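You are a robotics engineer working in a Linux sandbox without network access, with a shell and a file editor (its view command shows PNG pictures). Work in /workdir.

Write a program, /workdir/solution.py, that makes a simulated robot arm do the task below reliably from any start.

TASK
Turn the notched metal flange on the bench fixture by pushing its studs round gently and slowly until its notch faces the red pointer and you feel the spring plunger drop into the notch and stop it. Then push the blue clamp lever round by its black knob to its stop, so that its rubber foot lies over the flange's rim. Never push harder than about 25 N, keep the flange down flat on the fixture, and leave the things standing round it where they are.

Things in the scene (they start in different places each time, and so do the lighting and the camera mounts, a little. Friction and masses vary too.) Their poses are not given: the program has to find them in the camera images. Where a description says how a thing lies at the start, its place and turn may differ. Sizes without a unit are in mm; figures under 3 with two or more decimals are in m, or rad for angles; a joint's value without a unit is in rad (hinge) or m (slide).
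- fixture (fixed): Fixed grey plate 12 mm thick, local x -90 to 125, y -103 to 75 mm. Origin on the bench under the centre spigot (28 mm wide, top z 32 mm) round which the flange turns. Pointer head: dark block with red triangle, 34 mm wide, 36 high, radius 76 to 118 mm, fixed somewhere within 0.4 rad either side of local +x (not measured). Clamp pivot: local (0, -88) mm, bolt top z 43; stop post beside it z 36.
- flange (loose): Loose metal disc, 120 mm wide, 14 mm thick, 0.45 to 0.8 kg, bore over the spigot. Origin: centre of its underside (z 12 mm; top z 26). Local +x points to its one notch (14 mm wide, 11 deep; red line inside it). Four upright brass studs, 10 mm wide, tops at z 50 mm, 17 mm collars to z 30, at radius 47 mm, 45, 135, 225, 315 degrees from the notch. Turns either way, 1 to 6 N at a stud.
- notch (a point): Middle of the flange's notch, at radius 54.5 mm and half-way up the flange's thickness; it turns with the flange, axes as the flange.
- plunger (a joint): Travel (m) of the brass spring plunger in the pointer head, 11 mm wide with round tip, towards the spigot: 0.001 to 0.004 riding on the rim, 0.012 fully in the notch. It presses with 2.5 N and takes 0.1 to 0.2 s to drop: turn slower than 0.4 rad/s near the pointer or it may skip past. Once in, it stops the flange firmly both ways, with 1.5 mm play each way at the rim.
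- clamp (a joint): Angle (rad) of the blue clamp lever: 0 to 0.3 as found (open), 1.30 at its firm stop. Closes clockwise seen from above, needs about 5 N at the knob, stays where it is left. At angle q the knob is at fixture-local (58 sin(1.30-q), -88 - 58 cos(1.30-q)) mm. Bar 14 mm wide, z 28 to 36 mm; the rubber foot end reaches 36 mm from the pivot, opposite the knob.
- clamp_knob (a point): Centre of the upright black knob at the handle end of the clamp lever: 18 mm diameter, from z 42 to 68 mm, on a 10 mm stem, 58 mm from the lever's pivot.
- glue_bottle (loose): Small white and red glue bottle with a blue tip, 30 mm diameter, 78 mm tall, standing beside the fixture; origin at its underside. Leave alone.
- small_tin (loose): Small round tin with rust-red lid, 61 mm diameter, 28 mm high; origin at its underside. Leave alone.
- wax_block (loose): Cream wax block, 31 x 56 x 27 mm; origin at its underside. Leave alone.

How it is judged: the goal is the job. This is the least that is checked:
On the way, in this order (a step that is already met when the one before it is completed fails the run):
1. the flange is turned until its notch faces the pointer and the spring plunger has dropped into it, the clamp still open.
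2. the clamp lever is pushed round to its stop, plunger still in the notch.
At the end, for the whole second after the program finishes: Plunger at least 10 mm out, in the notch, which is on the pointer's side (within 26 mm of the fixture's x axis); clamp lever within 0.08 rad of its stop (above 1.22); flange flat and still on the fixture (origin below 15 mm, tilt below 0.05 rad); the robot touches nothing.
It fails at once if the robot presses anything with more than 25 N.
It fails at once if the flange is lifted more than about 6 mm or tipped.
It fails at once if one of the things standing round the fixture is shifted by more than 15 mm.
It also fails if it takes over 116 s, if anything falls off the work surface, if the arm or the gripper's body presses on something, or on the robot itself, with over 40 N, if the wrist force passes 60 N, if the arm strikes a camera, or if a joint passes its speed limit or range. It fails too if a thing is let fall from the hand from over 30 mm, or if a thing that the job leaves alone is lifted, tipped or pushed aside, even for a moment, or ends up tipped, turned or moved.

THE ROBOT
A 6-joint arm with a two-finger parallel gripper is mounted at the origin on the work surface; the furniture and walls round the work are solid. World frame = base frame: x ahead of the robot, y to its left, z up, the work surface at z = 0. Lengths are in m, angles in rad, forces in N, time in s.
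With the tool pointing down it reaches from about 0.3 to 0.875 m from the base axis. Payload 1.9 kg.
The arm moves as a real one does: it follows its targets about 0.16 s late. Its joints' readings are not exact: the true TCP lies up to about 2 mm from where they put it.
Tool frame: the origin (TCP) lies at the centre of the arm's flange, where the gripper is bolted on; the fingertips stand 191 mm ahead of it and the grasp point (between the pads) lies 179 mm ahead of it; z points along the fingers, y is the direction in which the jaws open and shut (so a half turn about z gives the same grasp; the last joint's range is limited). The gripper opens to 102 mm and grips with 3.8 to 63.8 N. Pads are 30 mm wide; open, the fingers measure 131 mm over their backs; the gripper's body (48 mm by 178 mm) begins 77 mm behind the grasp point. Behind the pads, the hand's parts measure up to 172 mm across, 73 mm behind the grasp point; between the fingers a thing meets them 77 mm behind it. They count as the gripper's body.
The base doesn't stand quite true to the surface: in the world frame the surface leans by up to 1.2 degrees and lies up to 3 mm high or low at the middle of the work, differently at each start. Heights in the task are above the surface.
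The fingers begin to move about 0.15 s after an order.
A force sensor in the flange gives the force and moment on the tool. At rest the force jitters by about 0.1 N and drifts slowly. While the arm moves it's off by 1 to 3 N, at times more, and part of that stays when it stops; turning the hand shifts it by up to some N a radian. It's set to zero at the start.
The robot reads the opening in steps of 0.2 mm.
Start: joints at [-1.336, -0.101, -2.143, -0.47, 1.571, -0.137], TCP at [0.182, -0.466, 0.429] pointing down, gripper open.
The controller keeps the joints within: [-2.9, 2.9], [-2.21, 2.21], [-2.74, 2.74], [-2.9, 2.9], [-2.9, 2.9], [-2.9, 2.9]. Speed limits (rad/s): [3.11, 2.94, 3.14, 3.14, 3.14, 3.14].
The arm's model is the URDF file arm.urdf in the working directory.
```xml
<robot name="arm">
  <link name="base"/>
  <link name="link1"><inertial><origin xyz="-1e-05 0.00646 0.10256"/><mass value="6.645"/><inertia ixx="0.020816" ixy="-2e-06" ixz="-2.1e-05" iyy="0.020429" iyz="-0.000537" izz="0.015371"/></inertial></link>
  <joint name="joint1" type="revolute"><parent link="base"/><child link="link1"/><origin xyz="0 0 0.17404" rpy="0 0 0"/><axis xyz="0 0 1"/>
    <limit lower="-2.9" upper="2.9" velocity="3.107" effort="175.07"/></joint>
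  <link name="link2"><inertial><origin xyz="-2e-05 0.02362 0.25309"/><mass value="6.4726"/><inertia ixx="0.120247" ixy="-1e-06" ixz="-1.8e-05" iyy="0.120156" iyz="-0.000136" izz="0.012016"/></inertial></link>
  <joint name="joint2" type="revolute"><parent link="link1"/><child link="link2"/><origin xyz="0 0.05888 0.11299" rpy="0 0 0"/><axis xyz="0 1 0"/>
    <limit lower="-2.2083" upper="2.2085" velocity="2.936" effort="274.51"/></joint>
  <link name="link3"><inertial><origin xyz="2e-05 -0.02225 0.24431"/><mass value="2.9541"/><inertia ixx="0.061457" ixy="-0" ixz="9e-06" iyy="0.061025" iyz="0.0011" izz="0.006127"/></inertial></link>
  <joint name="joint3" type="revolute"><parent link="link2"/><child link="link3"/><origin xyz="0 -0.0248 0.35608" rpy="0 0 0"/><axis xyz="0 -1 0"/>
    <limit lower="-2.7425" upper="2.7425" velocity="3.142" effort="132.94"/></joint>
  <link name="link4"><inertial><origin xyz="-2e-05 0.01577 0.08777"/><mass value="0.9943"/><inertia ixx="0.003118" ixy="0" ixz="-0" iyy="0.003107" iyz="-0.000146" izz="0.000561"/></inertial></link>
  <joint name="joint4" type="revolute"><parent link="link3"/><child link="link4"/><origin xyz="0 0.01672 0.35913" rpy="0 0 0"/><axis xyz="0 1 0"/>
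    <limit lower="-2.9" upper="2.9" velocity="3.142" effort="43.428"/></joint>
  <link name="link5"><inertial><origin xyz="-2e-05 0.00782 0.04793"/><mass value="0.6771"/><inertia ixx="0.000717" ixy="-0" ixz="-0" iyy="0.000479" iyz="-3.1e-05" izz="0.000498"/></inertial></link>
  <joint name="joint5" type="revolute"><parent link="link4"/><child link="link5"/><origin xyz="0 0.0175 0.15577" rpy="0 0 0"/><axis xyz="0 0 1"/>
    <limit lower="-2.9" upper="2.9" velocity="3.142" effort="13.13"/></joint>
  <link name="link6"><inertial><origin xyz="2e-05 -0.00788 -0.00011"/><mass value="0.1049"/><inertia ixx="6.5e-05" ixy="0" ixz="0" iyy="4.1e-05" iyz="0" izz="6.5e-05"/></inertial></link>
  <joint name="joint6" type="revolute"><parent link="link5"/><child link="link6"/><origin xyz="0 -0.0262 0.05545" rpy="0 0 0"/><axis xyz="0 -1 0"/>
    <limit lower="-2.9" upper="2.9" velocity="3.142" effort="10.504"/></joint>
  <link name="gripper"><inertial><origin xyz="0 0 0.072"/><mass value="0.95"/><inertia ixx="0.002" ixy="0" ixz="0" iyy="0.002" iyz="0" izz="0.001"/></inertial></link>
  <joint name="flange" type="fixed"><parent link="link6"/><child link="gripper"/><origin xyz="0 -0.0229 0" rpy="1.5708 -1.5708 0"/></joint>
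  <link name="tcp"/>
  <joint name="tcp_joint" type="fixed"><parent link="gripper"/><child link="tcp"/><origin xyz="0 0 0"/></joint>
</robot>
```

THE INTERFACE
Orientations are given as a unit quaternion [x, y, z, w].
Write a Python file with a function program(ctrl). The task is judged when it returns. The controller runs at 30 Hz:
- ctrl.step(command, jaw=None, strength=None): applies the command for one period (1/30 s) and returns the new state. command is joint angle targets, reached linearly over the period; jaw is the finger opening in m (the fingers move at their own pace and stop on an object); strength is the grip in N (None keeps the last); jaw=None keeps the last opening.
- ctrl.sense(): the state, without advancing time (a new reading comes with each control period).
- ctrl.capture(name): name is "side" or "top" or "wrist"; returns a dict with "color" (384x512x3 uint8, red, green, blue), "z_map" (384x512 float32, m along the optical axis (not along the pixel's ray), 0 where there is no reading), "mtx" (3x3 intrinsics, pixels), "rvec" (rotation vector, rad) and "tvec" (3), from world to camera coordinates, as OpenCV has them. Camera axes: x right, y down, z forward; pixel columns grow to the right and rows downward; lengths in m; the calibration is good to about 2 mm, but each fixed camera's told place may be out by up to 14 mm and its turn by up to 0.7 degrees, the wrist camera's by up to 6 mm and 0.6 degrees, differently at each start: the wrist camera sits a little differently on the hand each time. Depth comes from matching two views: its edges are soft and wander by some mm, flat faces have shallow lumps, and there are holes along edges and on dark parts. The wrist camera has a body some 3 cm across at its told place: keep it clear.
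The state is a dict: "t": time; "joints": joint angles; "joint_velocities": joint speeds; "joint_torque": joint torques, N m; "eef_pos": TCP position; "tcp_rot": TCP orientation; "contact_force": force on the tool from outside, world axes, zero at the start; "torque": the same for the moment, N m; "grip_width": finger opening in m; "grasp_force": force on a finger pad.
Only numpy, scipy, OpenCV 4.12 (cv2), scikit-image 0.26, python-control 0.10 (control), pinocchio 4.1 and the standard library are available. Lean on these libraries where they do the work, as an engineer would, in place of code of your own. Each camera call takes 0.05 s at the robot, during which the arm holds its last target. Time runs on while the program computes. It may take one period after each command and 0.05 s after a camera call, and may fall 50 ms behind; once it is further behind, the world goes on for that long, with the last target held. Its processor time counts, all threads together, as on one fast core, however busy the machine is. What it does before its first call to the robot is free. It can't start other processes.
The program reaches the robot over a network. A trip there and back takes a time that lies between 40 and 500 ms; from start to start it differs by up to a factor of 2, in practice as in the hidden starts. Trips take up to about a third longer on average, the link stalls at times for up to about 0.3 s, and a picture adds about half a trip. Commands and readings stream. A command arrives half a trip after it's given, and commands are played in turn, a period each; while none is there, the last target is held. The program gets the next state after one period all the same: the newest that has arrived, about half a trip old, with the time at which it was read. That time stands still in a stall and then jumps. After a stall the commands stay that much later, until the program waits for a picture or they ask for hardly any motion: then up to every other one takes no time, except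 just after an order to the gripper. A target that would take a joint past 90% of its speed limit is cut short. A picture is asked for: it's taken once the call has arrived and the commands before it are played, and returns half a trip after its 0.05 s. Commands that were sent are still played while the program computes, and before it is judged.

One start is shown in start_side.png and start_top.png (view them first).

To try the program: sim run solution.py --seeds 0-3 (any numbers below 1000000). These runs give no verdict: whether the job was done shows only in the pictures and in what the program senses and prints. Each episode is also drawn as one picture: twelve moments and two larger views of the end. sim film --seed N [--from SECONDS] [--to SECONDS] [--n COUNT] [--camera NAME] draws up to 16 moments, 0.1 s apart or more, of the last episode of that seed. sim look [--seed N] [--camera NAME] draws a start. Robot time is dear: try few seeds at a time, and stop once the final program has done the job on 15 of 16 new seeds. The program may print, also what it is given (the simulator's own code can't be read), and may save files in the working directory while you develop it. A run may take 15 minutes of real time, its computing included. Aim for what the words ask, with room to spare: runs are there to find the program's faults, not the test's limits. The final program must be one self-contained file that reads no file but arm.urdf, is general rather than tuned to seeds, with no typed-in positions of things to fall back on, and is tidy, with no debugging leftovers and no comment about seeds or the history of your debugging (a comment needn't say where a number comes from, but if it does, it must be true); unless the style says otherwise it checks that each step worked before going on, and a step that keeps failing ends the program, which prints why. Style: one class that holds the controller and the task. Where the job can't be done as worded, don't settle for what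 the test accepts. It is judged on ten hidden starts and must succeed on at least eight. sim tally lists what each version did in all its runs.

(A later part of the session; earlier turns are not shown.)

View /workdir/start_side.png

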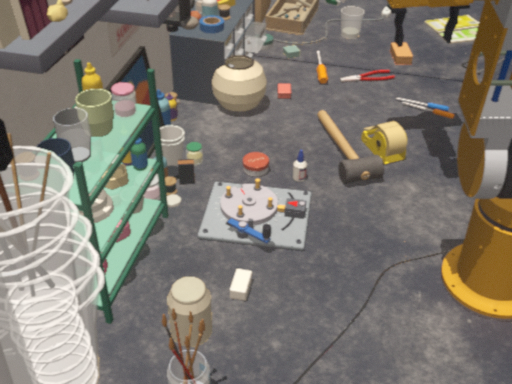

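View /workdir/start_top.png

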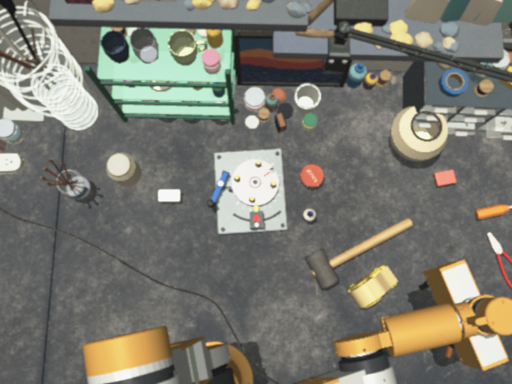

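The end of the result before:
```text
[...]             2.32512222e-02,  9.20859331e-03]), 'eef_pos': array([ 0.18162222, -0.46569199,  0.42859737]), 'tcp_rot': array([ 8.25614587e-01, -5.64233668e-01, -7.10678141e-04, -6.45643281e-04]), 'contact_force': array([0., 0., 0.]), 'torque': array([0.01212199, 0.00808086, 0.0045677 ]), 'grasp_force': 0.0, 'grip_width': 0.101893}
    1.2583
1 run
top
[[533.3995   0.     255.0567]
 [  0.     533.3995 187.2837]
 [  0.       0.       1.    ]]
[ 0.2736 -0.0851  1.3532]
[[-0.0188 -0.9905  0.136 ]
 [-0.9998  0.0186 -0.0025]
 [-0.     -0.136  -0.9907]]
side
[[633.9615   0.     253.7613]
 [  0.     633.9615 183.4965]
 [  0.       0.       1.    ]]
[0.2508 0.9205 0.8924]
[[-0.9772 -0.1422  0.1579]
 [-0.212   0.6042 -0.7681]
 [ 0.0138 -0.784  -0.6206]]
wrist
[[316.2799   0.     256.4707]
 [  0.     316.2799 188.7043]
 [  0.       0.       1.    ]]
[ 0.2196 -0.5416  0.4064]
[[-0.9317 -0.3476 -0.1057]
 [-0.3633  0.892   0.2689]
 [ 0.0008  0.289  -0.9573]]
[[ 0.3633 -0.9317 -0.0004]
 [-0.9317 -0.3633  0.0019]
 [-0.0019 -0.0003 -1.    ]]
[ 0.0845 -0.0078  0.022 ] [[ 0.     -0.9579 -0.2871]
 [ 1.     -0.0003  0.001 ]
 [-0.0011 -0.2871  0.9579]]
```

```bash
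cd /workdir; cat > dev/u.py <<'E'
import pickle,numpy as np,cv2
from scipy.spatial.transform import Rotation as R
np.set_printoptions(precision=4,suppress=True,linewidth=150)
def cloud(c):
    Rm=R.from_rotvec(np.ravel(c['rvec'])).as_matrix(); t=np.ravel(c['tvec']); K=c['mtx']; z=c['z_map']
    v,u=np.mgrid[:384,:512]
    P=np.dstack([(u-K[0,2])/K[0,0]*z,(v-K[1,2])/K[1,1]*z,z])
    return (P-t)@Rm
def hm(c,lo=-.01,hi=.09):
    P=cloud(c); h=np.clip((P[...,2]-lo)/(hi-lo),0,1); im=cv2.applyColorMap((h*255).astype(np.uint8),cv2.COLORMAP_TURBO); im[c['z_map']==0]=0; return im
E
cd dev; python - <<'E'
from u import *
d=pickle.load(open('grab0.pkl','rb'))
c=d['top']; P=cloud(c)
a=np.hstack([c['color'][...,::-1],hm(c,0,.5)])
b=np.hstack([cv2.resize(x[110:260,160:360],(512,384),interpolation=cv2.INTER_CUBIC) for x in (c['color'][...,::-1],hm(c))])
cv2.imwrite('v.png',np.vstack([a,b]))
for uv in [(255,185),(200,100),(200,50),(250,20),(120,165),(420,130)]: print(uv,P[uv[1],uv[0]])
m=(P[...,2]>.1)&(c['z_map']>0)&(abs(P[...,1])<.3)&(P[...,0]>.3)
for z in np.arange(.1,.9,.05):
    k=m&(P[...,2]>z)&(P[...,2]<z+.05)
    if k.sum(): Q=P[k]; print(round(z,2),k.sum(),Q[np.argmin(Q[:,0])])
E
```

View /workdir/dev/v.png

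```text
(255, 185) [ 0.4634 -0.0885  0.0133]
(200, 100) [0.657  0.0396 0.1158]
(200, 50) [0.7025 0.0195 0.3099]
(250, 20) [ 0.6722 -0.0841  0.5074]
(120, 165) [0.5075 0.2358 0.088 ]
(420, 130) [ 0.5771 -0.4876  0.1009]
0.1 2251 [0.4767 0.2513 0.1002]
0.15 775 [0.6429 0.2706 0.152 ]
0.2 831 [0.6483 0.276  0.2451]
0.25 4834 [ 0.6471 -0.0108  0.2842]
0.3 1463 [ 0.6467 -0.0135  0.3214]
0.35 1789 [ 0.6527 -0.2354  0.3909]
0.4 2438 [ 0.6546 -0.2284  0.4012]
0.45 1232 [ 0.6571 -0.2994  0.4768]
0.5 6793 [ 0.6627 -0.1324  0.5069]
```

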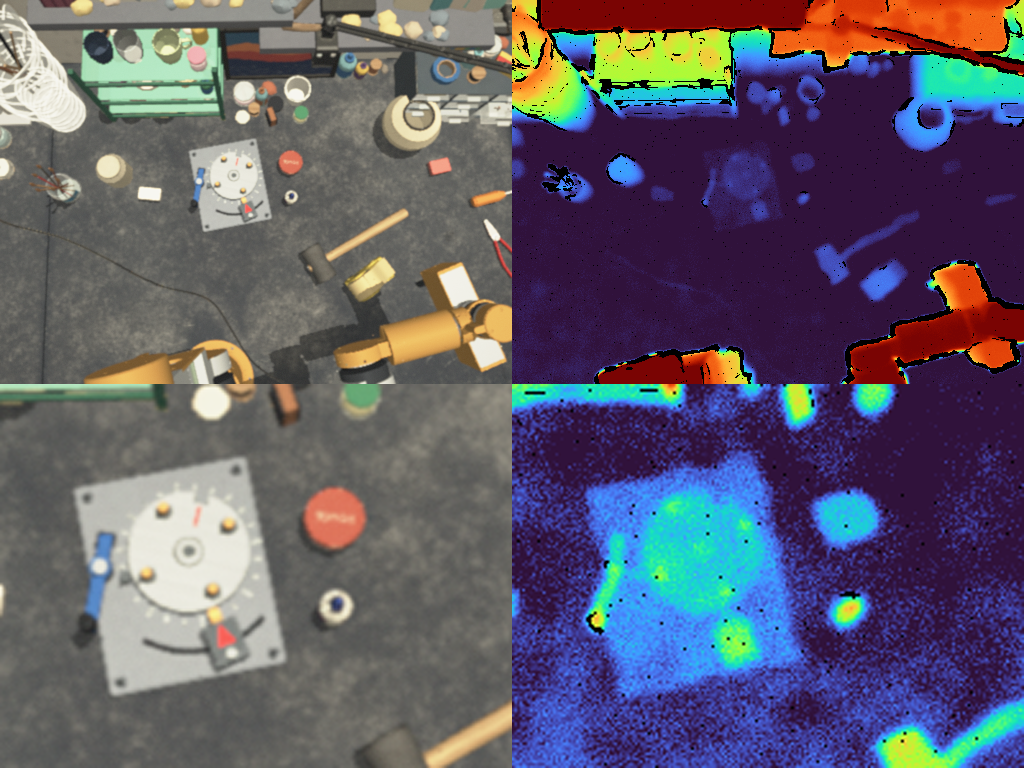

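```bash
cd /workdir; cat > dev/base.py <<'E'
import pickle, numpy as np, cv2, pinocchio as pin
from scipy.spatial.transform import Rotation as Rot
DT=1/30; TIP=0.191
class B:
    def __init__(s,ctrl):
        s.c=ctrl; s.m=pin.buildModelFromUrdf('arm.urdf'); s.d=s.m.createData(); s.f=s.m.getFrameId('tcp')
        s.st=ctrl.sense(); s.q=np.array(s.st['joints']); s.log=[]; s.pics=[]
        T=s.fk(s.q); s.p=np.r_[T.translation+T.rotation[:,2]*TIP, np.arctan2(T.rotation[1,0],T.rotation[0,0])]
    def fk(s,q):
        pin.framesForwardKinematics(s.m,s.d,q); return s.d.oMf[s.f].copy()
    def ik(s,p):
        c,n=np.cos(p[3]),np.sin(p[3]); Rm=np.array([[c,n,0],[n,-c,0],[0,0,-1.]])
        G=pin.SE3(Rm,np.array(p[:3])+[0,0,TIP]); q=s.q.copy()
        for _ in range(20):
            e=pin.log6(s.fk(q).actInv(G)).vector
            if np.abs(e).max()<1e-7: break
            q+=np.linalg.solve(pin.computeFrameJacobian(s.m,s.d,q,s.f),e)
        return q
    def step(s,p,**k):
        s.p=np.array(p,float); s.q=s.ik(p); s.st=s.c.step(s.q,**k); s.log.append((s.p.copy(),s.q.copy(),s.st))
    def move(s,p,T,**k):
        a=s.p.copy(); n=int(T/DT)
        for i in range(1,n+1):
            u=i/n; s.step(a+(np.array(p)-a)*(10*u**3-15*u**4+6*u**5),**k)
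    def hold(s,T,**k):
        for i in range(int(T/DT)): s.step(s.p,**k)
    def pic(s,n='wrist'):
        c=s.c.capture(n); s.step(s.p); c['name']=n; c['st']=s.st; c['p']=s.p.copy(); s.pics.append(c); return c
E
cat dev/base.py > dev/e1.py; cat >> dev/e1.py <<'E'
def program(ctrl):
    b=B(ctrl); C=np.array([0.485,-0.035])
    b.move([0.36,-0.3,0.2,-0.6],2)
    for i,(yaw,z,jaw) in enumerate([(0,.11,.102),(-1.57,.11,.102),(0,.11,0),(1.57,.11,0),(1.0,.075,0),(-1.0,.075,0)]):
        xy=C-0.047*np.array([np.cos(yaw),np.sin(yaw)])
        b.move([*xy,z,yaw],2.5,jaw=jaw); b.hold(.7); b.pic()
        if i in(2,3): b.pic('side')
    b.move([.33,.05,.1,0],2.5); b.move([.33,.05,.015,0],1.5); b.hold(1); b.pic('side')
    f0=b.st['contact_force'].copy()
    while b.st['contact_force'][2]-f0[2]<3 and b.p[2]>-.012: b.step(b.p-[0,0,.0015*DT,0])
    b.hold(1.5); b.move(b.p+[0,0,.003,0],3); b.move(b.p+[0,0,.03,0],1)
    pickle.dump((b.log,b.pics),open('/workdir/dev/e1.pkl','wb'))
E
sim run dev/e1.py --seeds 1; cd dev; python - <<'E'
from u import *
log,pics=pickle.load(open('e1.pkl','rb'))
w=[c for c in pics if c['name']=='wrist']
cv2.imwrite('v.png',np.vstack([np.hstack([c['color'][...,::-1] for c in w[i:i+3]]) for i in (0,3)]))
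cv2.imwrite('v2.png',np.vstack([np.hstack([hm(c) for c in w[i:i+3]]) for i in (0,3)]))
cv2.imwrite('v3.png',np.hstack([cv2.resize(c['color'][50:330,150:400,::-1],None,fx=2.2,fy=2.2,interpolation=cv2.INTER_CUBIC) for c in pics if c['name']=='side']))
for c in w:
    Rm=R.from_rotvec(np.ravel(c['rvec'])).as_matrix(); p=-Rm.T@np.ravel(c['tvec']); Rt=R.from_quat(c['st']['tcp_rot']).as_matrix()
    print(1e3*Rt.T@(p-c['st']['eef_pos']), R.from_matrix(Rt.T@Rm.T).as_rotvec(), 1e3*(c['st']['eef_pos']-c['p'][:3]),c['st']['contact_force'])
for p,q,s in log[-480::8]: print(round(s['t'],2),1e3*p[2].round(5),1e3*(s['eef_pos'][2]-.191).round(5),s['contact_force'])
E
```

View /workdir/dev/v.png

View /workdir/dev/v2.png

View /workdir/dev/v3.png

```text
seed 1: ran (51.23 s)
  peaks (forces smoothed over 0.04 s; joint_speed as a share of its limit): {'wrist_N': 18.79, 'joint_speed': 0.51}
seed 1 drawn, picture: /workdir/pics/film_2_1.png
1 run
[84.5234 -7.7313 22.0279] [-0.2294 -0.2277  1.5589] [ -0.0031  -0.0082 191.0047] [1.8945 5.1438 0.5982]
[84.5282 -7.7624 22.0561] [-0.2294 -0.2278  1.5588] [  0.0024  -0.0036 191.0151] [-2.127  -0.8472  0.1653]
[84.5268 -7.7664 22.0638] [-0.2294 -0.2278  1.5588] [  0.0025   0.0065 190.9983] [2.285  5.7287 0.1548]
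[84.5204 -7.7668 22.0522] [-0.2294 -0.2278  1.5588] [  0.0039   0.0403 191.009 ] [-4.5881  8.9734  0.3955]
[84.5242 -7.7707 22.0552] [-0.2294 -0.2278  1.5588] [  0.0072  -0.002  191.0081] [-0.7656  8.3155  0.3198]
[84.5335 -7.7579 22.0582] [-0.2294 -0.2278  1.5588] [ -0.0346   0.0036 190.9728] [0.4684 0.8504 0.0539]
33.59 10.75 22.56 [1.1196 5.4831 0.9302]
33.84 10.35 22.07 [1.2758 5.6295 0.8714]
34.12 9.950000000000001 21.5 [1.6255 5.075  0.677 ]
34.4 9.549999999999999 20.95 [1.5514 5.1341 0.5374]
34.66 9.15 20.45 [1.8956 5.1677 1.2195]
34.92 8.75 19.92 [1.806  5.1967 0.774 ]
35.18 8.35 19.400000000000002 [1.5511 5.1288 1.1189]
35.47 7.95 18.849999999999998 [1.2682 5.3024 1.2809]
35.73 7.550000000000001 18.33 [1.4183 5.3076 1.0126]
35.99 7.15 17.8 [1.4396 5.1923 1.4477]
36.25 6.75 17.28 [1.3294 5.4484 0.9898]
36.51 6.35 16.75 [1.4821 5.2378 1.0232]
36.78 5.95 16.22 [1.7767 5.2138 0.9072]
37.06 5.55 15.68 [1.4752 5.0177 1.1564]
37.33 5.15 15.15 [1.895  5.1239 1.1162]
37.58 4.75 14.66 [1.9958 5.1317 0.6315]
37.86 4.35 14.09 [1.9721 5.492  0.8144]
38.13 3.95 13.559999999999999 [2.1465 5.4864 0.6027]
38.4 3.5500000000000003 13.03 [2.2605 5.0347 0.6646]
38.66 3.15 12.52 [2.1528 5.4012 0.8958]
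38.92 2.75 12.0 [2.3259 5.1353 0.7951]
39.17 2.35 11.51 [2.2569 5.5932 1.142 ]
39.46 1.95 10.959999999999999 [1.9845 5.5923 0.8961]
39.7 1.55 10.489999999999998 [2.1091 5.7987 1.0807]
39.98 1.15 9.950000000000001 [1.711  5.3709 1.0532]
40.24 0.75 9.520000000000001 [1.9493 5.553  0.882 ]
40.52 0.35 9.02 [1.6923 5.6941 0.7328]
40.79 -0.05 8.48 [2.0049 5.7865 0.827 ]
41.06 -0.45 7.96 [2.1637 5.8771 0.851 ]
41.31 -0.85 7.4799999999999995 [2.3717 5.6053 1.0084]
41.58 -1.25 6.96 [1.7068 5.6688 1.2208]
41.84 -1.65 6.45 [1.7838 5.4242 1.0487]
42.12 -2.0500000000000003 5.91 [1.9515 5.2798 1.2621]
42.4 -2.4499999999999997 5.37 [1.6316 5.3603 1.2753]
42.65 -2.85 4.88 [1.6502 5.4157 0.9794]
42.92 -3.25 4.37 [1.4368 5.3564 0.7118]
43.2 -3.65 3.82 [1.6879 5.6384 0.6825]
43.44 -4.05 3.35 [1.4614 5.8296 0.689 ]
43.72 -4.45 2.83 [2.0587 5.399  0.6506]
43.99 -4.8500000000000005 2.39 [1.8784 5.3217 2.3268]
44.26 -4.95 2.27 [-0.9479  5.3124 10.2719]
44.48 -4.95 2.22 [-3.3705  5.5176 16.3661]
44.79 -4.95 2.21 [-4.2123  5.1513 18.1147]
45.05 -4.95 2.21 [-4.0595  5.0879 18.1965]
45.33 -4.95 2.2 [-4.2068  5.3012 18.1817]
45.6 -4.95 2.2 [-4.2379  5.3688 18.0185]
45.83 -4.92 2.2 [-4.0927  5.4147 18.0903]
46.12 -4.8 2.21 [-4.2631  5.4843 18.1416]
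46.4 -4.55 2.21 [-4.0785  5.4632 18.2066]
46.67 -4.17 2.2 [-4.2401  5.4475 18.118 ]
46.92 -3.7 2.29 [0.105  5.3364 9.3631]
47.18 -3.2 2.3600000000000003 [4.6556 4.7491 2.9636]
47.47 -2.73 2.49 [1.7714 5.0795 0.4608]
47.73 -2.35 3.32 [1.875  5.2664 0.5261]
47.98 -2.1 3.98 [2.0879 5.2907 0.7131]
48.26 -1.98 4.5 [1.8312 5.2951 0.836 ]
48.52 -1.95 4.819999999999999 [2.4886 5.1808 0.63  ]
48.79 0.65 4.97 [2.0993 5.2786 0.7356]
49.07 13.05 5.0 [2.1927 5.0345 0.7267]
49.31 25.45 8.290000000000001 [ 2.2833  5.1046 -0.5038]
```

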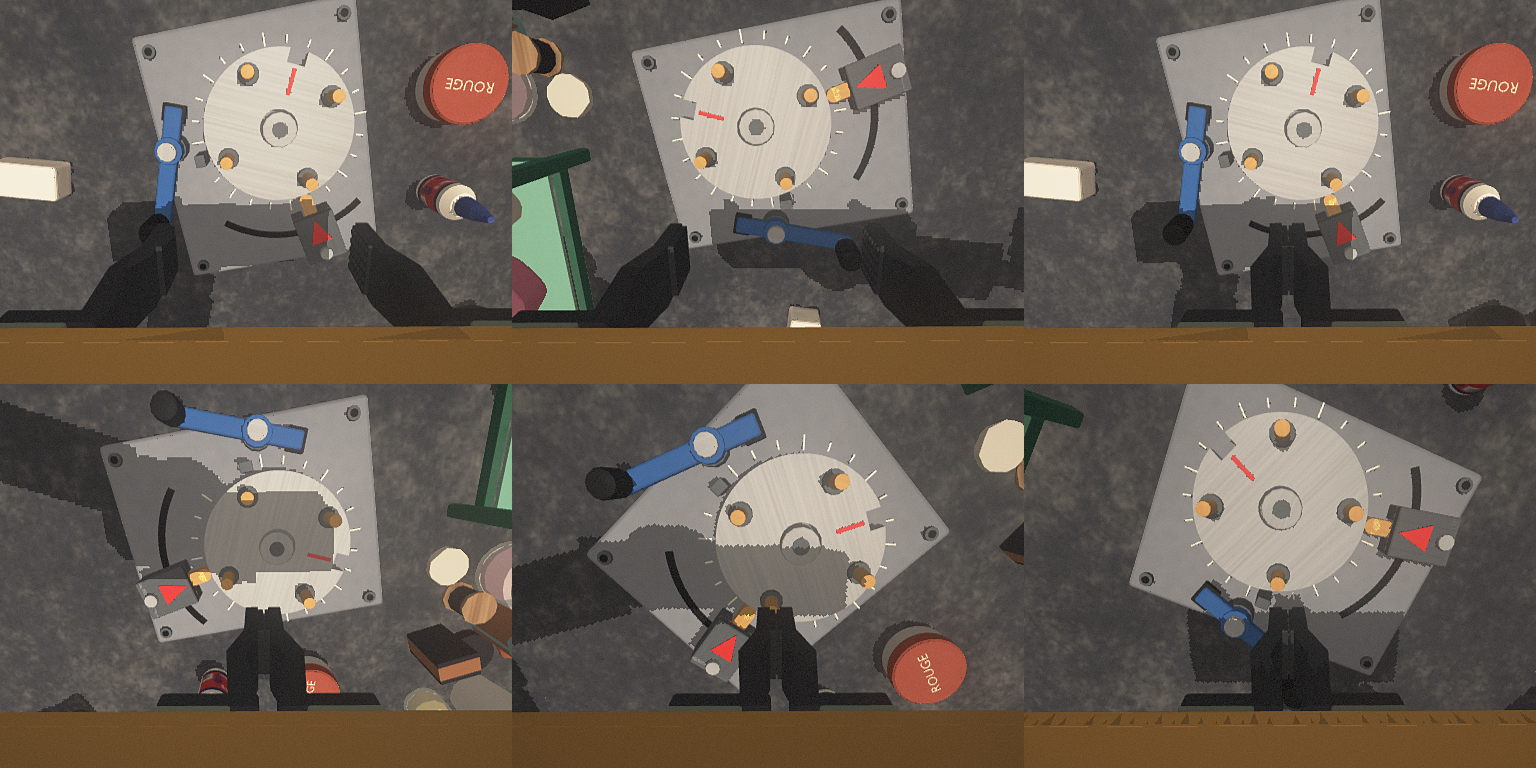

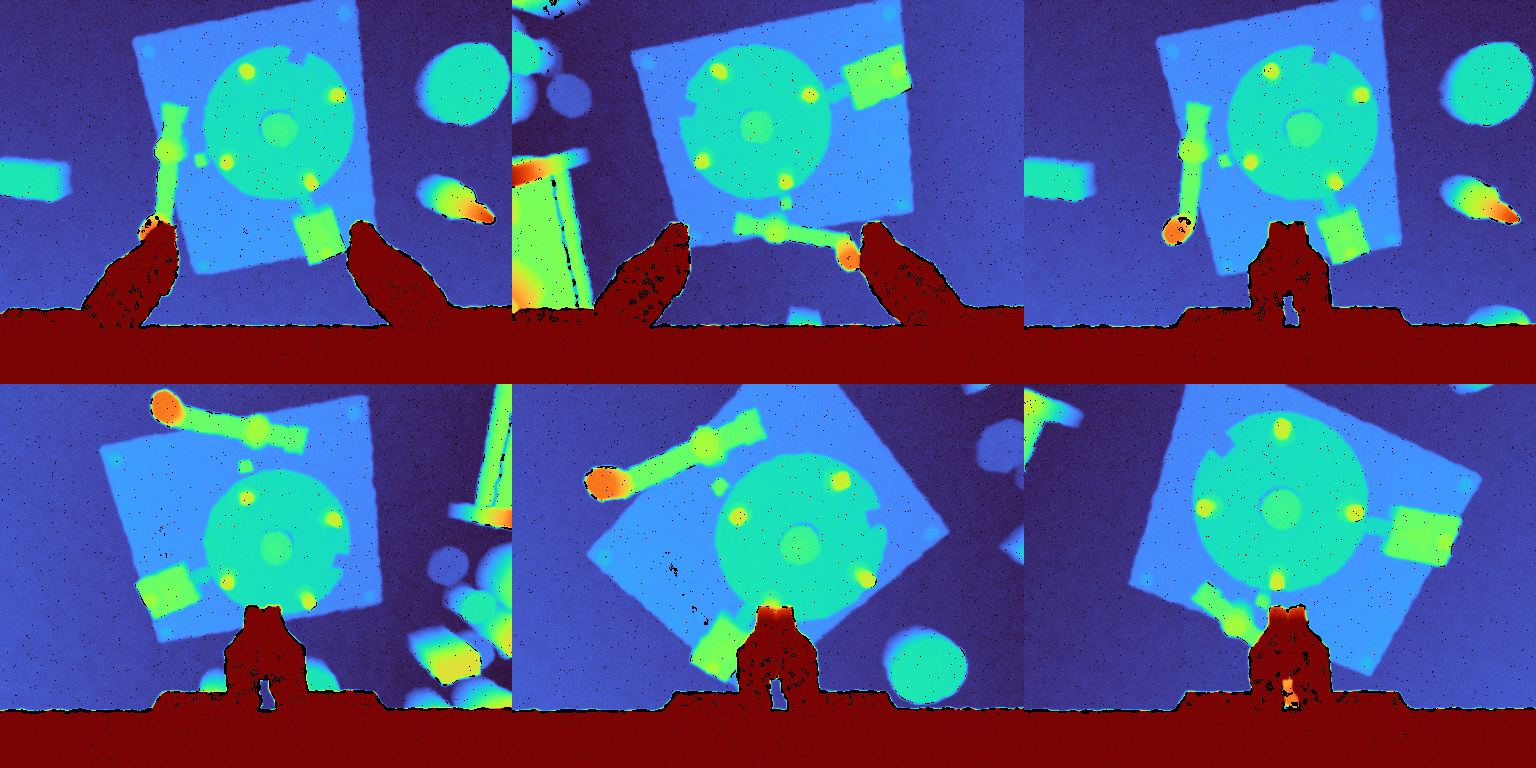

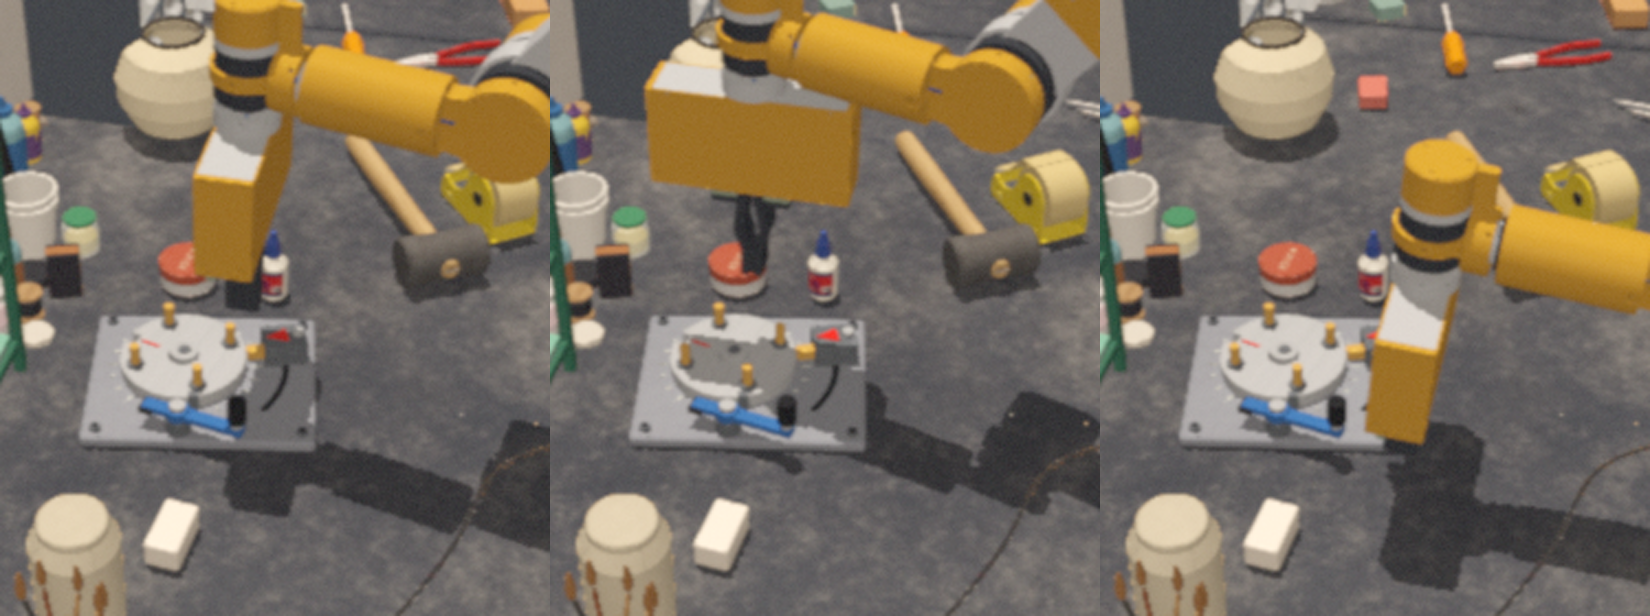

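```bash
cd /workdir/dev; python - <<'E'
from u import *
log,pics=pickle.load(open('e1.pkl','rb'))
for p,q,s in log[-600::60]: print(round(s['t'],2),q,s['joints']-q,s['eef_pos'],s['grip_width'],s['grasp_force'])
ts=np.array([s['t'] for _,_,s in log]); print(np.percentile(np.diff(ts),[1,10,50,90,99,100]))
# finger shape in tool frame
w=[c for c in pics if c['name']=='wrist']
c=w[2]; P=cloud(c); Rt=R.from_quat(c['st']['tcp_rot']).as_matrix(); Q=(P-c['st']['eef_pos'])@Rt*1e3
m=(c['z_map']>0)&(Q[...,2]<200)&(Q[...,2]>100)
for z in range(110,200,4):
    k=m&(Q[...,2]>z)&(Q[...,2]<z+4)
    if k.sum()>3: print(z,k.sum(),np.percentile(Q[k][:,0],[10,50,90]),np.percentile(Q[k][:,1],[0,2,98,100]))
ims=[cv2.resize(np.clip(255*(c['color'][200:330,190:350,::-1]/255.)**.5*1.5,0,255).astype(np.uint8),None,fx=5,fy=5,interpolation=cv2.INTER_CUBIC) for c in (w[2],w[3])]
cv2.imwrite('v.png',np.hstack(ims))
E
```

View /workdir/dev/v.png

```text
29.02 [-0.0557  0.4085 -2.8055 -1.6432  1.5708 -0.0557] [ 0.     -0.2956  0.063   0.2862  0.     -0.    ] [0.359  0.0484 0.2626] 0.00047099999999999996 0.0
31.54 [-0.0557  0.4235 -2.8041 -1.6568  1.5708 -0.0557] [ 0.     -0.0059  0.0616  0.0054 -0.     -0.0001] [0.3549 0.0486 0.2175] 0.00047099999999999996 0.0
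33.59 [-0.0557  0.4487 -2.8016 -1.6796  1.5708 -0.0557] [ 0.     -0.0058  0.0592  0.0053  0.     -0.    ] [0.3539 0.0487 0.2136] 0.00047099999999999996 0.0
35.6 [-0.0557  0.4737 -2.799  -1.7019  1.5708 -0.0557] [ 0.     -0.0057  0.0565  0.0051  0.      0.0001] [0.3528 0.0487 0.2096] 0.00047099999999999996 0.0
37.58 [-0.0557  0.4985 -2.7962 -1.7238  1.5708 -0.0557] [ 0.     -0.0059  0.0536  0.0052 -0.0001  0.0001] [0.3517 0.0488 0.2057] 0.00047099999999999996 0.0
39.59 [-0.0557  0.5229 -2.7932 -1.7453  1.5708 -0.0557] [ 0.     -0.0057  0.0506  0.0049 -0.0001 -0.    ] [0.3504 0.0489 0.2017] 0.00047099999999999996 0.0
41.58 [-0.0557  0.5471 -2.79   -1.7662  1.5708 -0.0557] [-0.     -0.0064  0.0476  0.0055  0.     -0.0001] [0.3493 0.0489 0.198 ] 0.00047099999999999996 0.0
43.58 [-0.0557  0.5709 -2.7866 -1.7867  1.5708 -0.0557] [ 0.     -0.0062  0.0442  0.0053  0.      0.0001] [0.3479 0.049  0.1941] 0.00047099999999999996 0.0
45.6 [-0.0557  0.5764 -2.7858 -1.7914  1.5708 -0.0557] [ 0.     -0.001   0.0428 -0.0035  0.      0.0001] [0.3472 0.049  0.1932] 0.00047099999999999996 8.753052962611605
47.58 [-0.0557  0.5573 -2.7886 -1.775   1.5708 -0.0557] [ 0.      0.0075  0.0456 -0.0058  0.      0.0001] [0.3476 0.049  0.1939] 0.00047099999999999996 0.0
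[0.     0.0167 0.0333 0.05   0.087  0.6416]
110 298 [ 9.1062 15.0103 16.2006] [-88.3615 -71.8304  74.0818  78.3577]
114 255 [10.4961 13.1498 13.8988] [-95.5693 -65.0171  38.538   81.2027]
118 338 [ 8.8311 13.0319 13.7087] [-92.6277 -63.7056  68.8985  81.1637]
122 336 [ 7.2677 12.9647 13.59  ] [-103.7461  -44.6967   39.6032   86.0856]
126 295 [ 4.0156 12.8925 13.5622] [-99.6684 -40.2813  41.3645  90.4161]
130 286 [-0.3459 12.6811 13.3924] [-113.0115  -89.3871   26.4351   70.2094]
134 262 [-2.6311 12.5742 13.1451] [-101.0559  -55.8551   31.696    72.3672]
138 245 [ 1.0357 12.6149 13.2163] [-75.8077 -25.9587  13.7269  49.5087]
142 332 [-0.782  12.6264 13.3521] [-98.9255 -20.5821  11.8751  27.4506]
146 391 [-6.6065 10.7882 13.4258] [-79.9649 -20.3932  12.2565 113.4449]
150 416 [-8.9014  8.7307 13.3965] [-91.2287 -17.4163  10.4442 118.0843]
154 311 [-7.8198 10.3252 13.3297] [-133.483   -17.2197    9.5299  119.9182]
158 226 [-10.2336  10.9057  13.2106] [-86.2904 -14.8388   8.8134  55.7528]
162 524 [-11.0558   2.7551  12.7673] [-110.9293  -13.5971    4.6244   57.107 ]
166 236 [-14.5605  11.0147  12.9884] [-95.9472 -15.7259   5.9546  14.0482]
170 143 [-14.9914  12.4881  13.0688] [-147.9191  -19.5526   17.5313   34.8183]
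174 122 [-1.3807 12.432  13.1349] [-104.4605  -13.5281   12.8293   35.2152]
178 121 [-24.445   12.3539  13.1219] [-107.5355  -38.5285   13.7476   37.2525]
182 91 [ 9.0859 12.2342 13.3191] [-86.0965 -13.613    7.5601  50.7651]
186 76 [-37.419   11.8411  13.3115] [-88.9293 -36.3721  36.913   79.6345]
190 46 [-45.9578  10.3333  12.2909] [-91.6375 -22.1133 138.342  138.4513]
194 25 [-54.1531   7.2824  10.1837] [-100.6392  -84.8526   41.7031   57.233 ]
198 13 [-56.2394   5.031    9.5103] [-69.7446 -55.3295  54.9679  58.4303]
```

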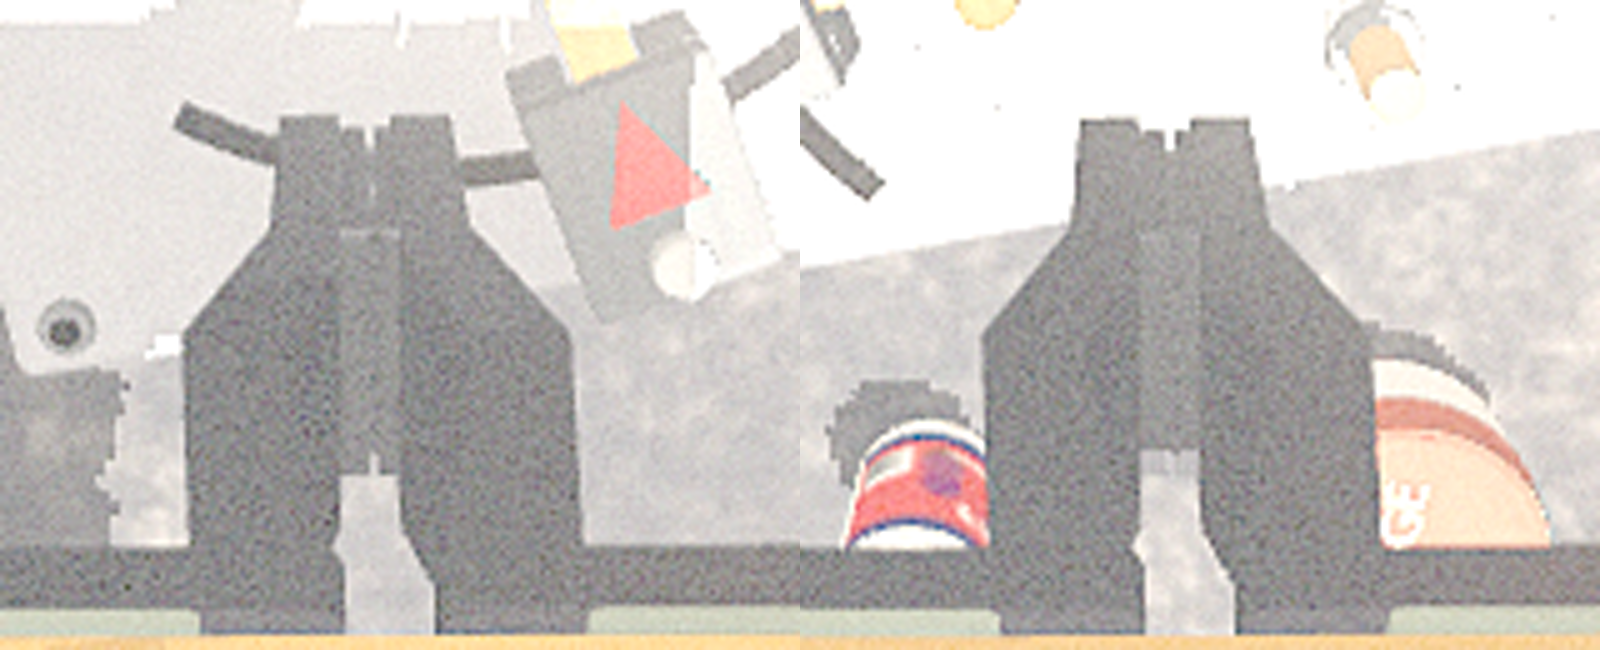

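```bash
cd /workdir/dev; python - <<'E'
from u import *
log,pics=pickle.load(open('e1.pkl','rb'))
w=[c for c in pics if c['name']=='wrist']
ims=[]
for i,(x,y) in [(0,(130,20)),(3,(110,20)),(4,(130,40)),(5,(150,10))]:
    im=w[i]['color'][y:y+250,x:x+300]
    ims.append(cv2.resize(im[...,::-1],None,fx=2.8,fy=2.8,interpolation=cv2.INTER_CUBIC))
cv2.imwrite('v.png',np.vstack([np.hstack(ims[:2]),np.hstack(ims[2:])]))
for i,pts in [(0,[(247,71),(339,96),(292,82),(321,236),(306,203),(170,120),(166,152),(280,80),(465,70)]),(3,[(333,135),(227,197),(318,173),(172,210),(200,192),(250,150)]),(1,[(300,240),(264,234)])]:
    hsv=cv2.cvtColor(w[i]['color'],cv2.COLOR_RGB2HSV)
    for u,v in pts: print(i,(u,v),w[i]['color'][v,u],hsv[v,u])
print(w[0]['color'][322:334,120]); print(w[0]['z_map'][322:340,120])
for c in w:
    P=cloud(c); Rt=R.from_quat(c['st']['tcp_rot']).as_matrix(); Q=(P-c['st']['eef_pos'])@Rt*1e3
    print([np.median(Q[r,100:400],axis=0)[[0,2]].round(1) for r in (331,335,345,360,380)])
E
```

View /workdir/dev/v.png

```text
0 (247, 71) [239 195 122] [ 19 125 239]
0 (339, 96) [237 189 116] [ 18 130 237]
0 (292, 82) [248  95  89] [  1 164 248]
0 (321, 236) [155  52  51] [  0 171 155]
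0 (306, 203) [150 116  80] [ 15 119 150]
0 (170, 120) [ 84 121 171] [107 130 171]
0 (166, 152) [213 204 189] [ 19  29 213]
0 (280, 80) [220 213 198] [ 20  26 220]
0 (465, 70) [189  92  71] [  5 159 189]
3 (333, 135) [151 116  80] [ 15 120 151]
3 (227, 197) [142 104  65] [ 15 138 142]
3 (318, 173) [161  68  64] [  1 154 161]
3 (172, 210) [242  73  68] [  1 183 242]
3 (200, 192) [244 221 127] [ 24 122 244]
3 (250, 150) [125 120 111] [ 19  29 125]
1 (300, 240) [51 65 94] [110 117  94]
1 (264, 234) [123 116 111] [ 13  25 123]
[[ 37  32  30]
 [ 37  36  37]
 [ 26  29  28]
 [ 33  35  38]
 [ 24  25  29]
 [ 34  35  30]
 [122  87  46]
 [126  90  48]
 [122  85  49]
 [115  78  36]
 [120  86  45]
 [118  83  38]]
[0.1208 0.1201 0.     0.1196 0.     0.1131 0.1021 0.0913 0.088  0.0872 0.0869 0.0868 0.0862 0.0859 0.0852 0.0853 0.0851 0.0851]
[array([21.9, 94.3]), array([21.9, 92.8]), array([21.8, 89.3]), array([21.7, 84.5]), array([21.9, 78.8])]
[array([21.8, 94.4]), array([21.8, 92.9]), array([21.8, 89.4]), array([21.8, 84.5]), array([21.8, 78.8])]
[array([21.8, 94.4]), array([21.9, 92.9]), array([21.8, 89.4]), array([21.8, 84.5]), array([21.8, 78.8])]
[array([21.8, 94.4]), array([21.8, 92.9]), array([21.8, 89.4]), array([21.8, 84.5]), array([21.8, 78.8])]
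[array([21.8, 94.4]), array([21.8, 92.9]), array([21.8, 89.4]), array([21.8, 84.5]), array([21.8, 78.8])]
[array([21.9, 94.4]), array([21.9, 92.9]), array([21.8, 89.4]), array([21.8, 84.5]), array([21.9, 78.8])]
```

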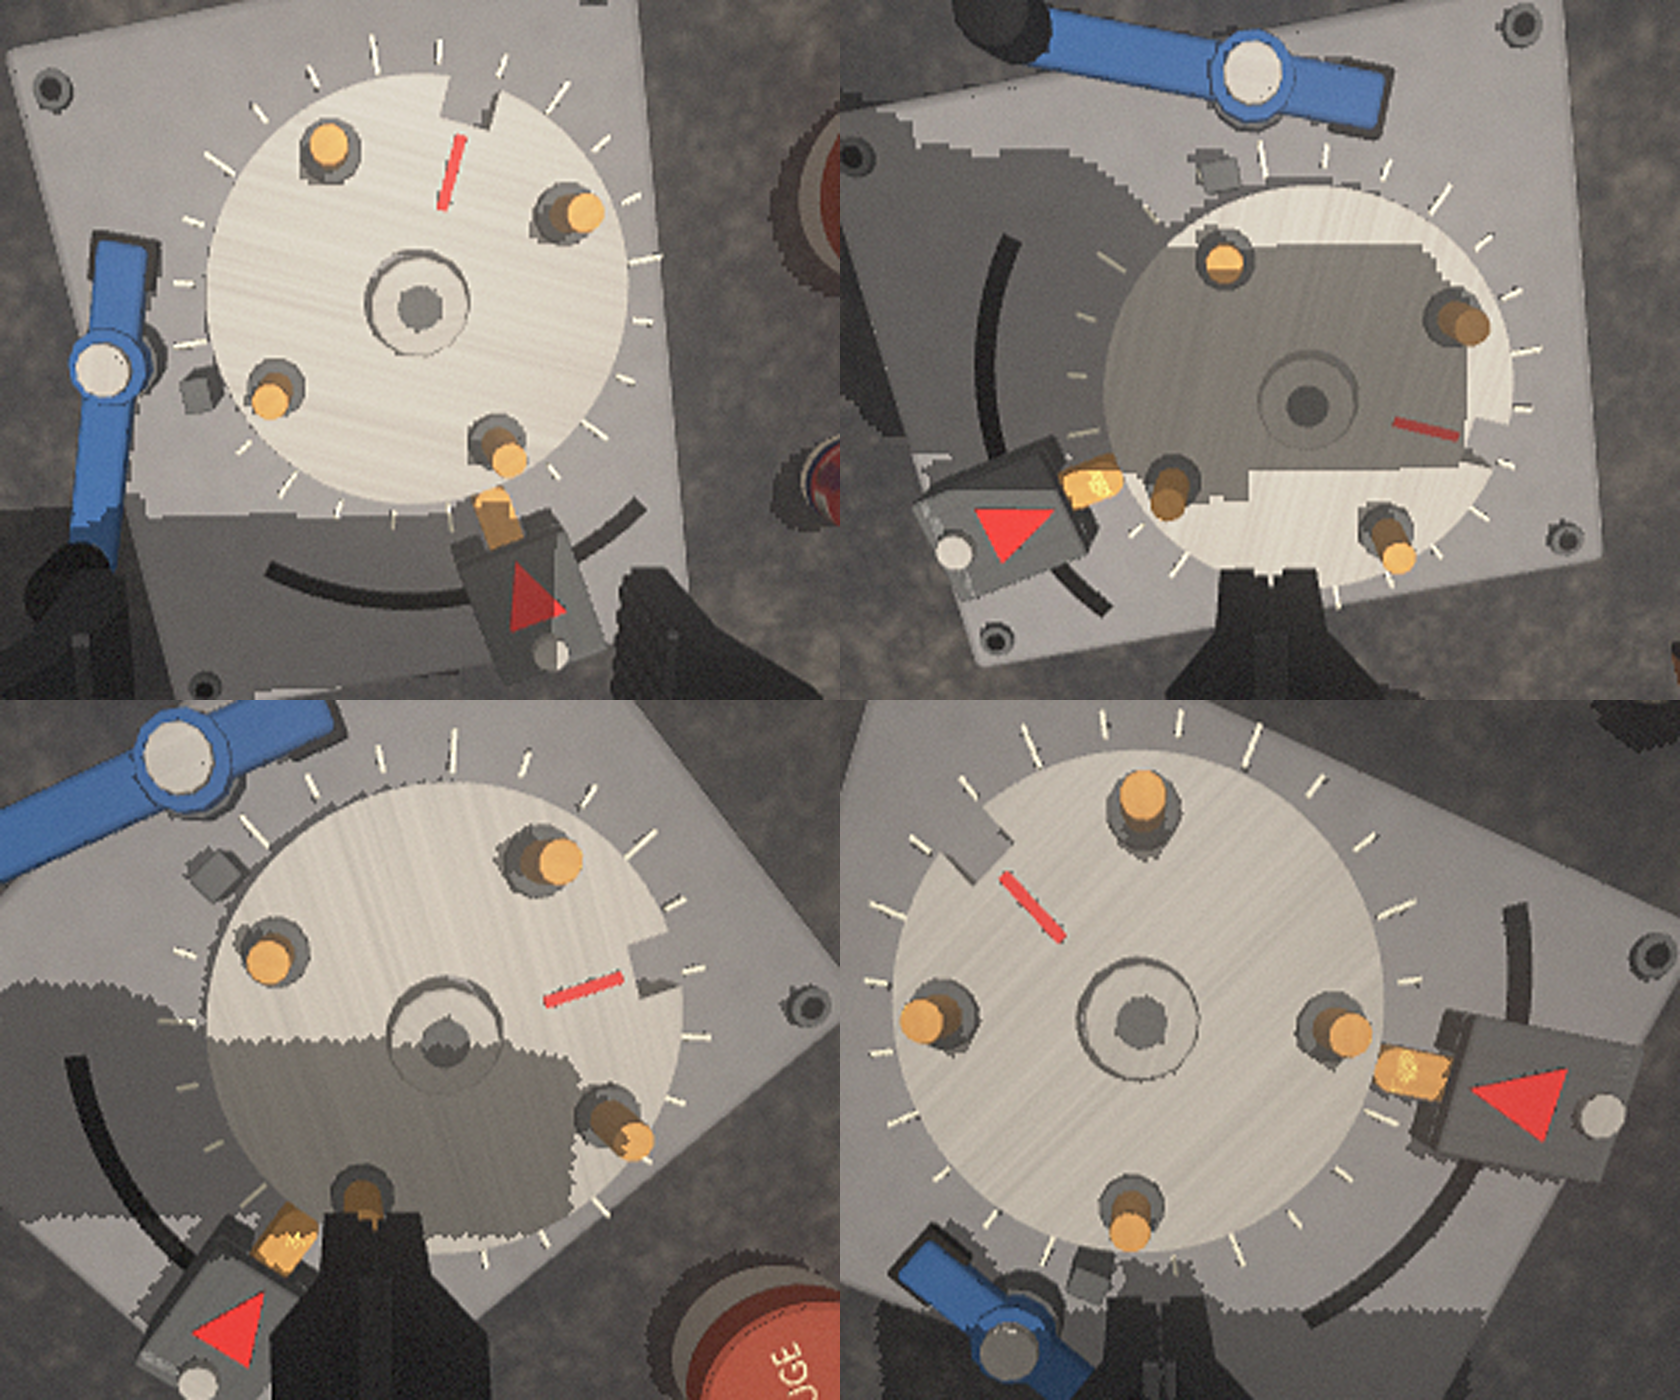

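```bash
cd /workdir; for s in $(seq 10 25); do sim look --seed $s --camera top; done | awk '{print $2}' > dev/l.txt; python - <<'E'
import cv2,numpy as np
f=open('/workdir/dev/l.txt').read().split()
ims=[cv2.resize(cv2.imread(x)[80:270,130:370],None,fx=1.7,fy=1.7,interpolation=cv2.INTER_CUBIC) for x in f]
cv2.imwrite('/workdir/dev/v.png',np.vstack([np.hstack(ims[i:i+4]) for i in range(0,16,4)]))
E
cd dev; python - <<'E'
from u import *
log,pics=pickle.load(open('e1.pkl','rb'))
for c in [c for c in pics if c['name']=='wrist']:
    P=cloud(c); m=(c['z_map']>0)&(abs(P[...,2])<.009); Q=P[m]
    for t in (.006,.004,.002,.002):
        A=np.c_[Q[:,:2]-[.355,.049],np.ones(len(Q))]; k=np.linalg.lstsq(A,Q[:,2],rcond=None)[0]; Q=Q[abs(A@k-Q[:,2])<t]
    print(k,len(Q),k[2]+k[:2]@[.14,-.09])
E
```

View /workdir/dev/v.png

```text
[-0.0183  0.0038 -0.0022] 83972 -0.005136241867694106
[-0.015   0.0042 -0.0027] 74968 -0.005159984839584109
[-0.0183  0.0039 -0.0022] 89892 -0.00514270171620285
[-0.0174  0.0002 -0.0025] 82083 -0.004971166196971166
[-0.0183  0.0016 -0.002 ] 82595 -0.004686302372335905
[-0.0165  0.0048 -0.0021] 86527 -0.004886922047869406
```

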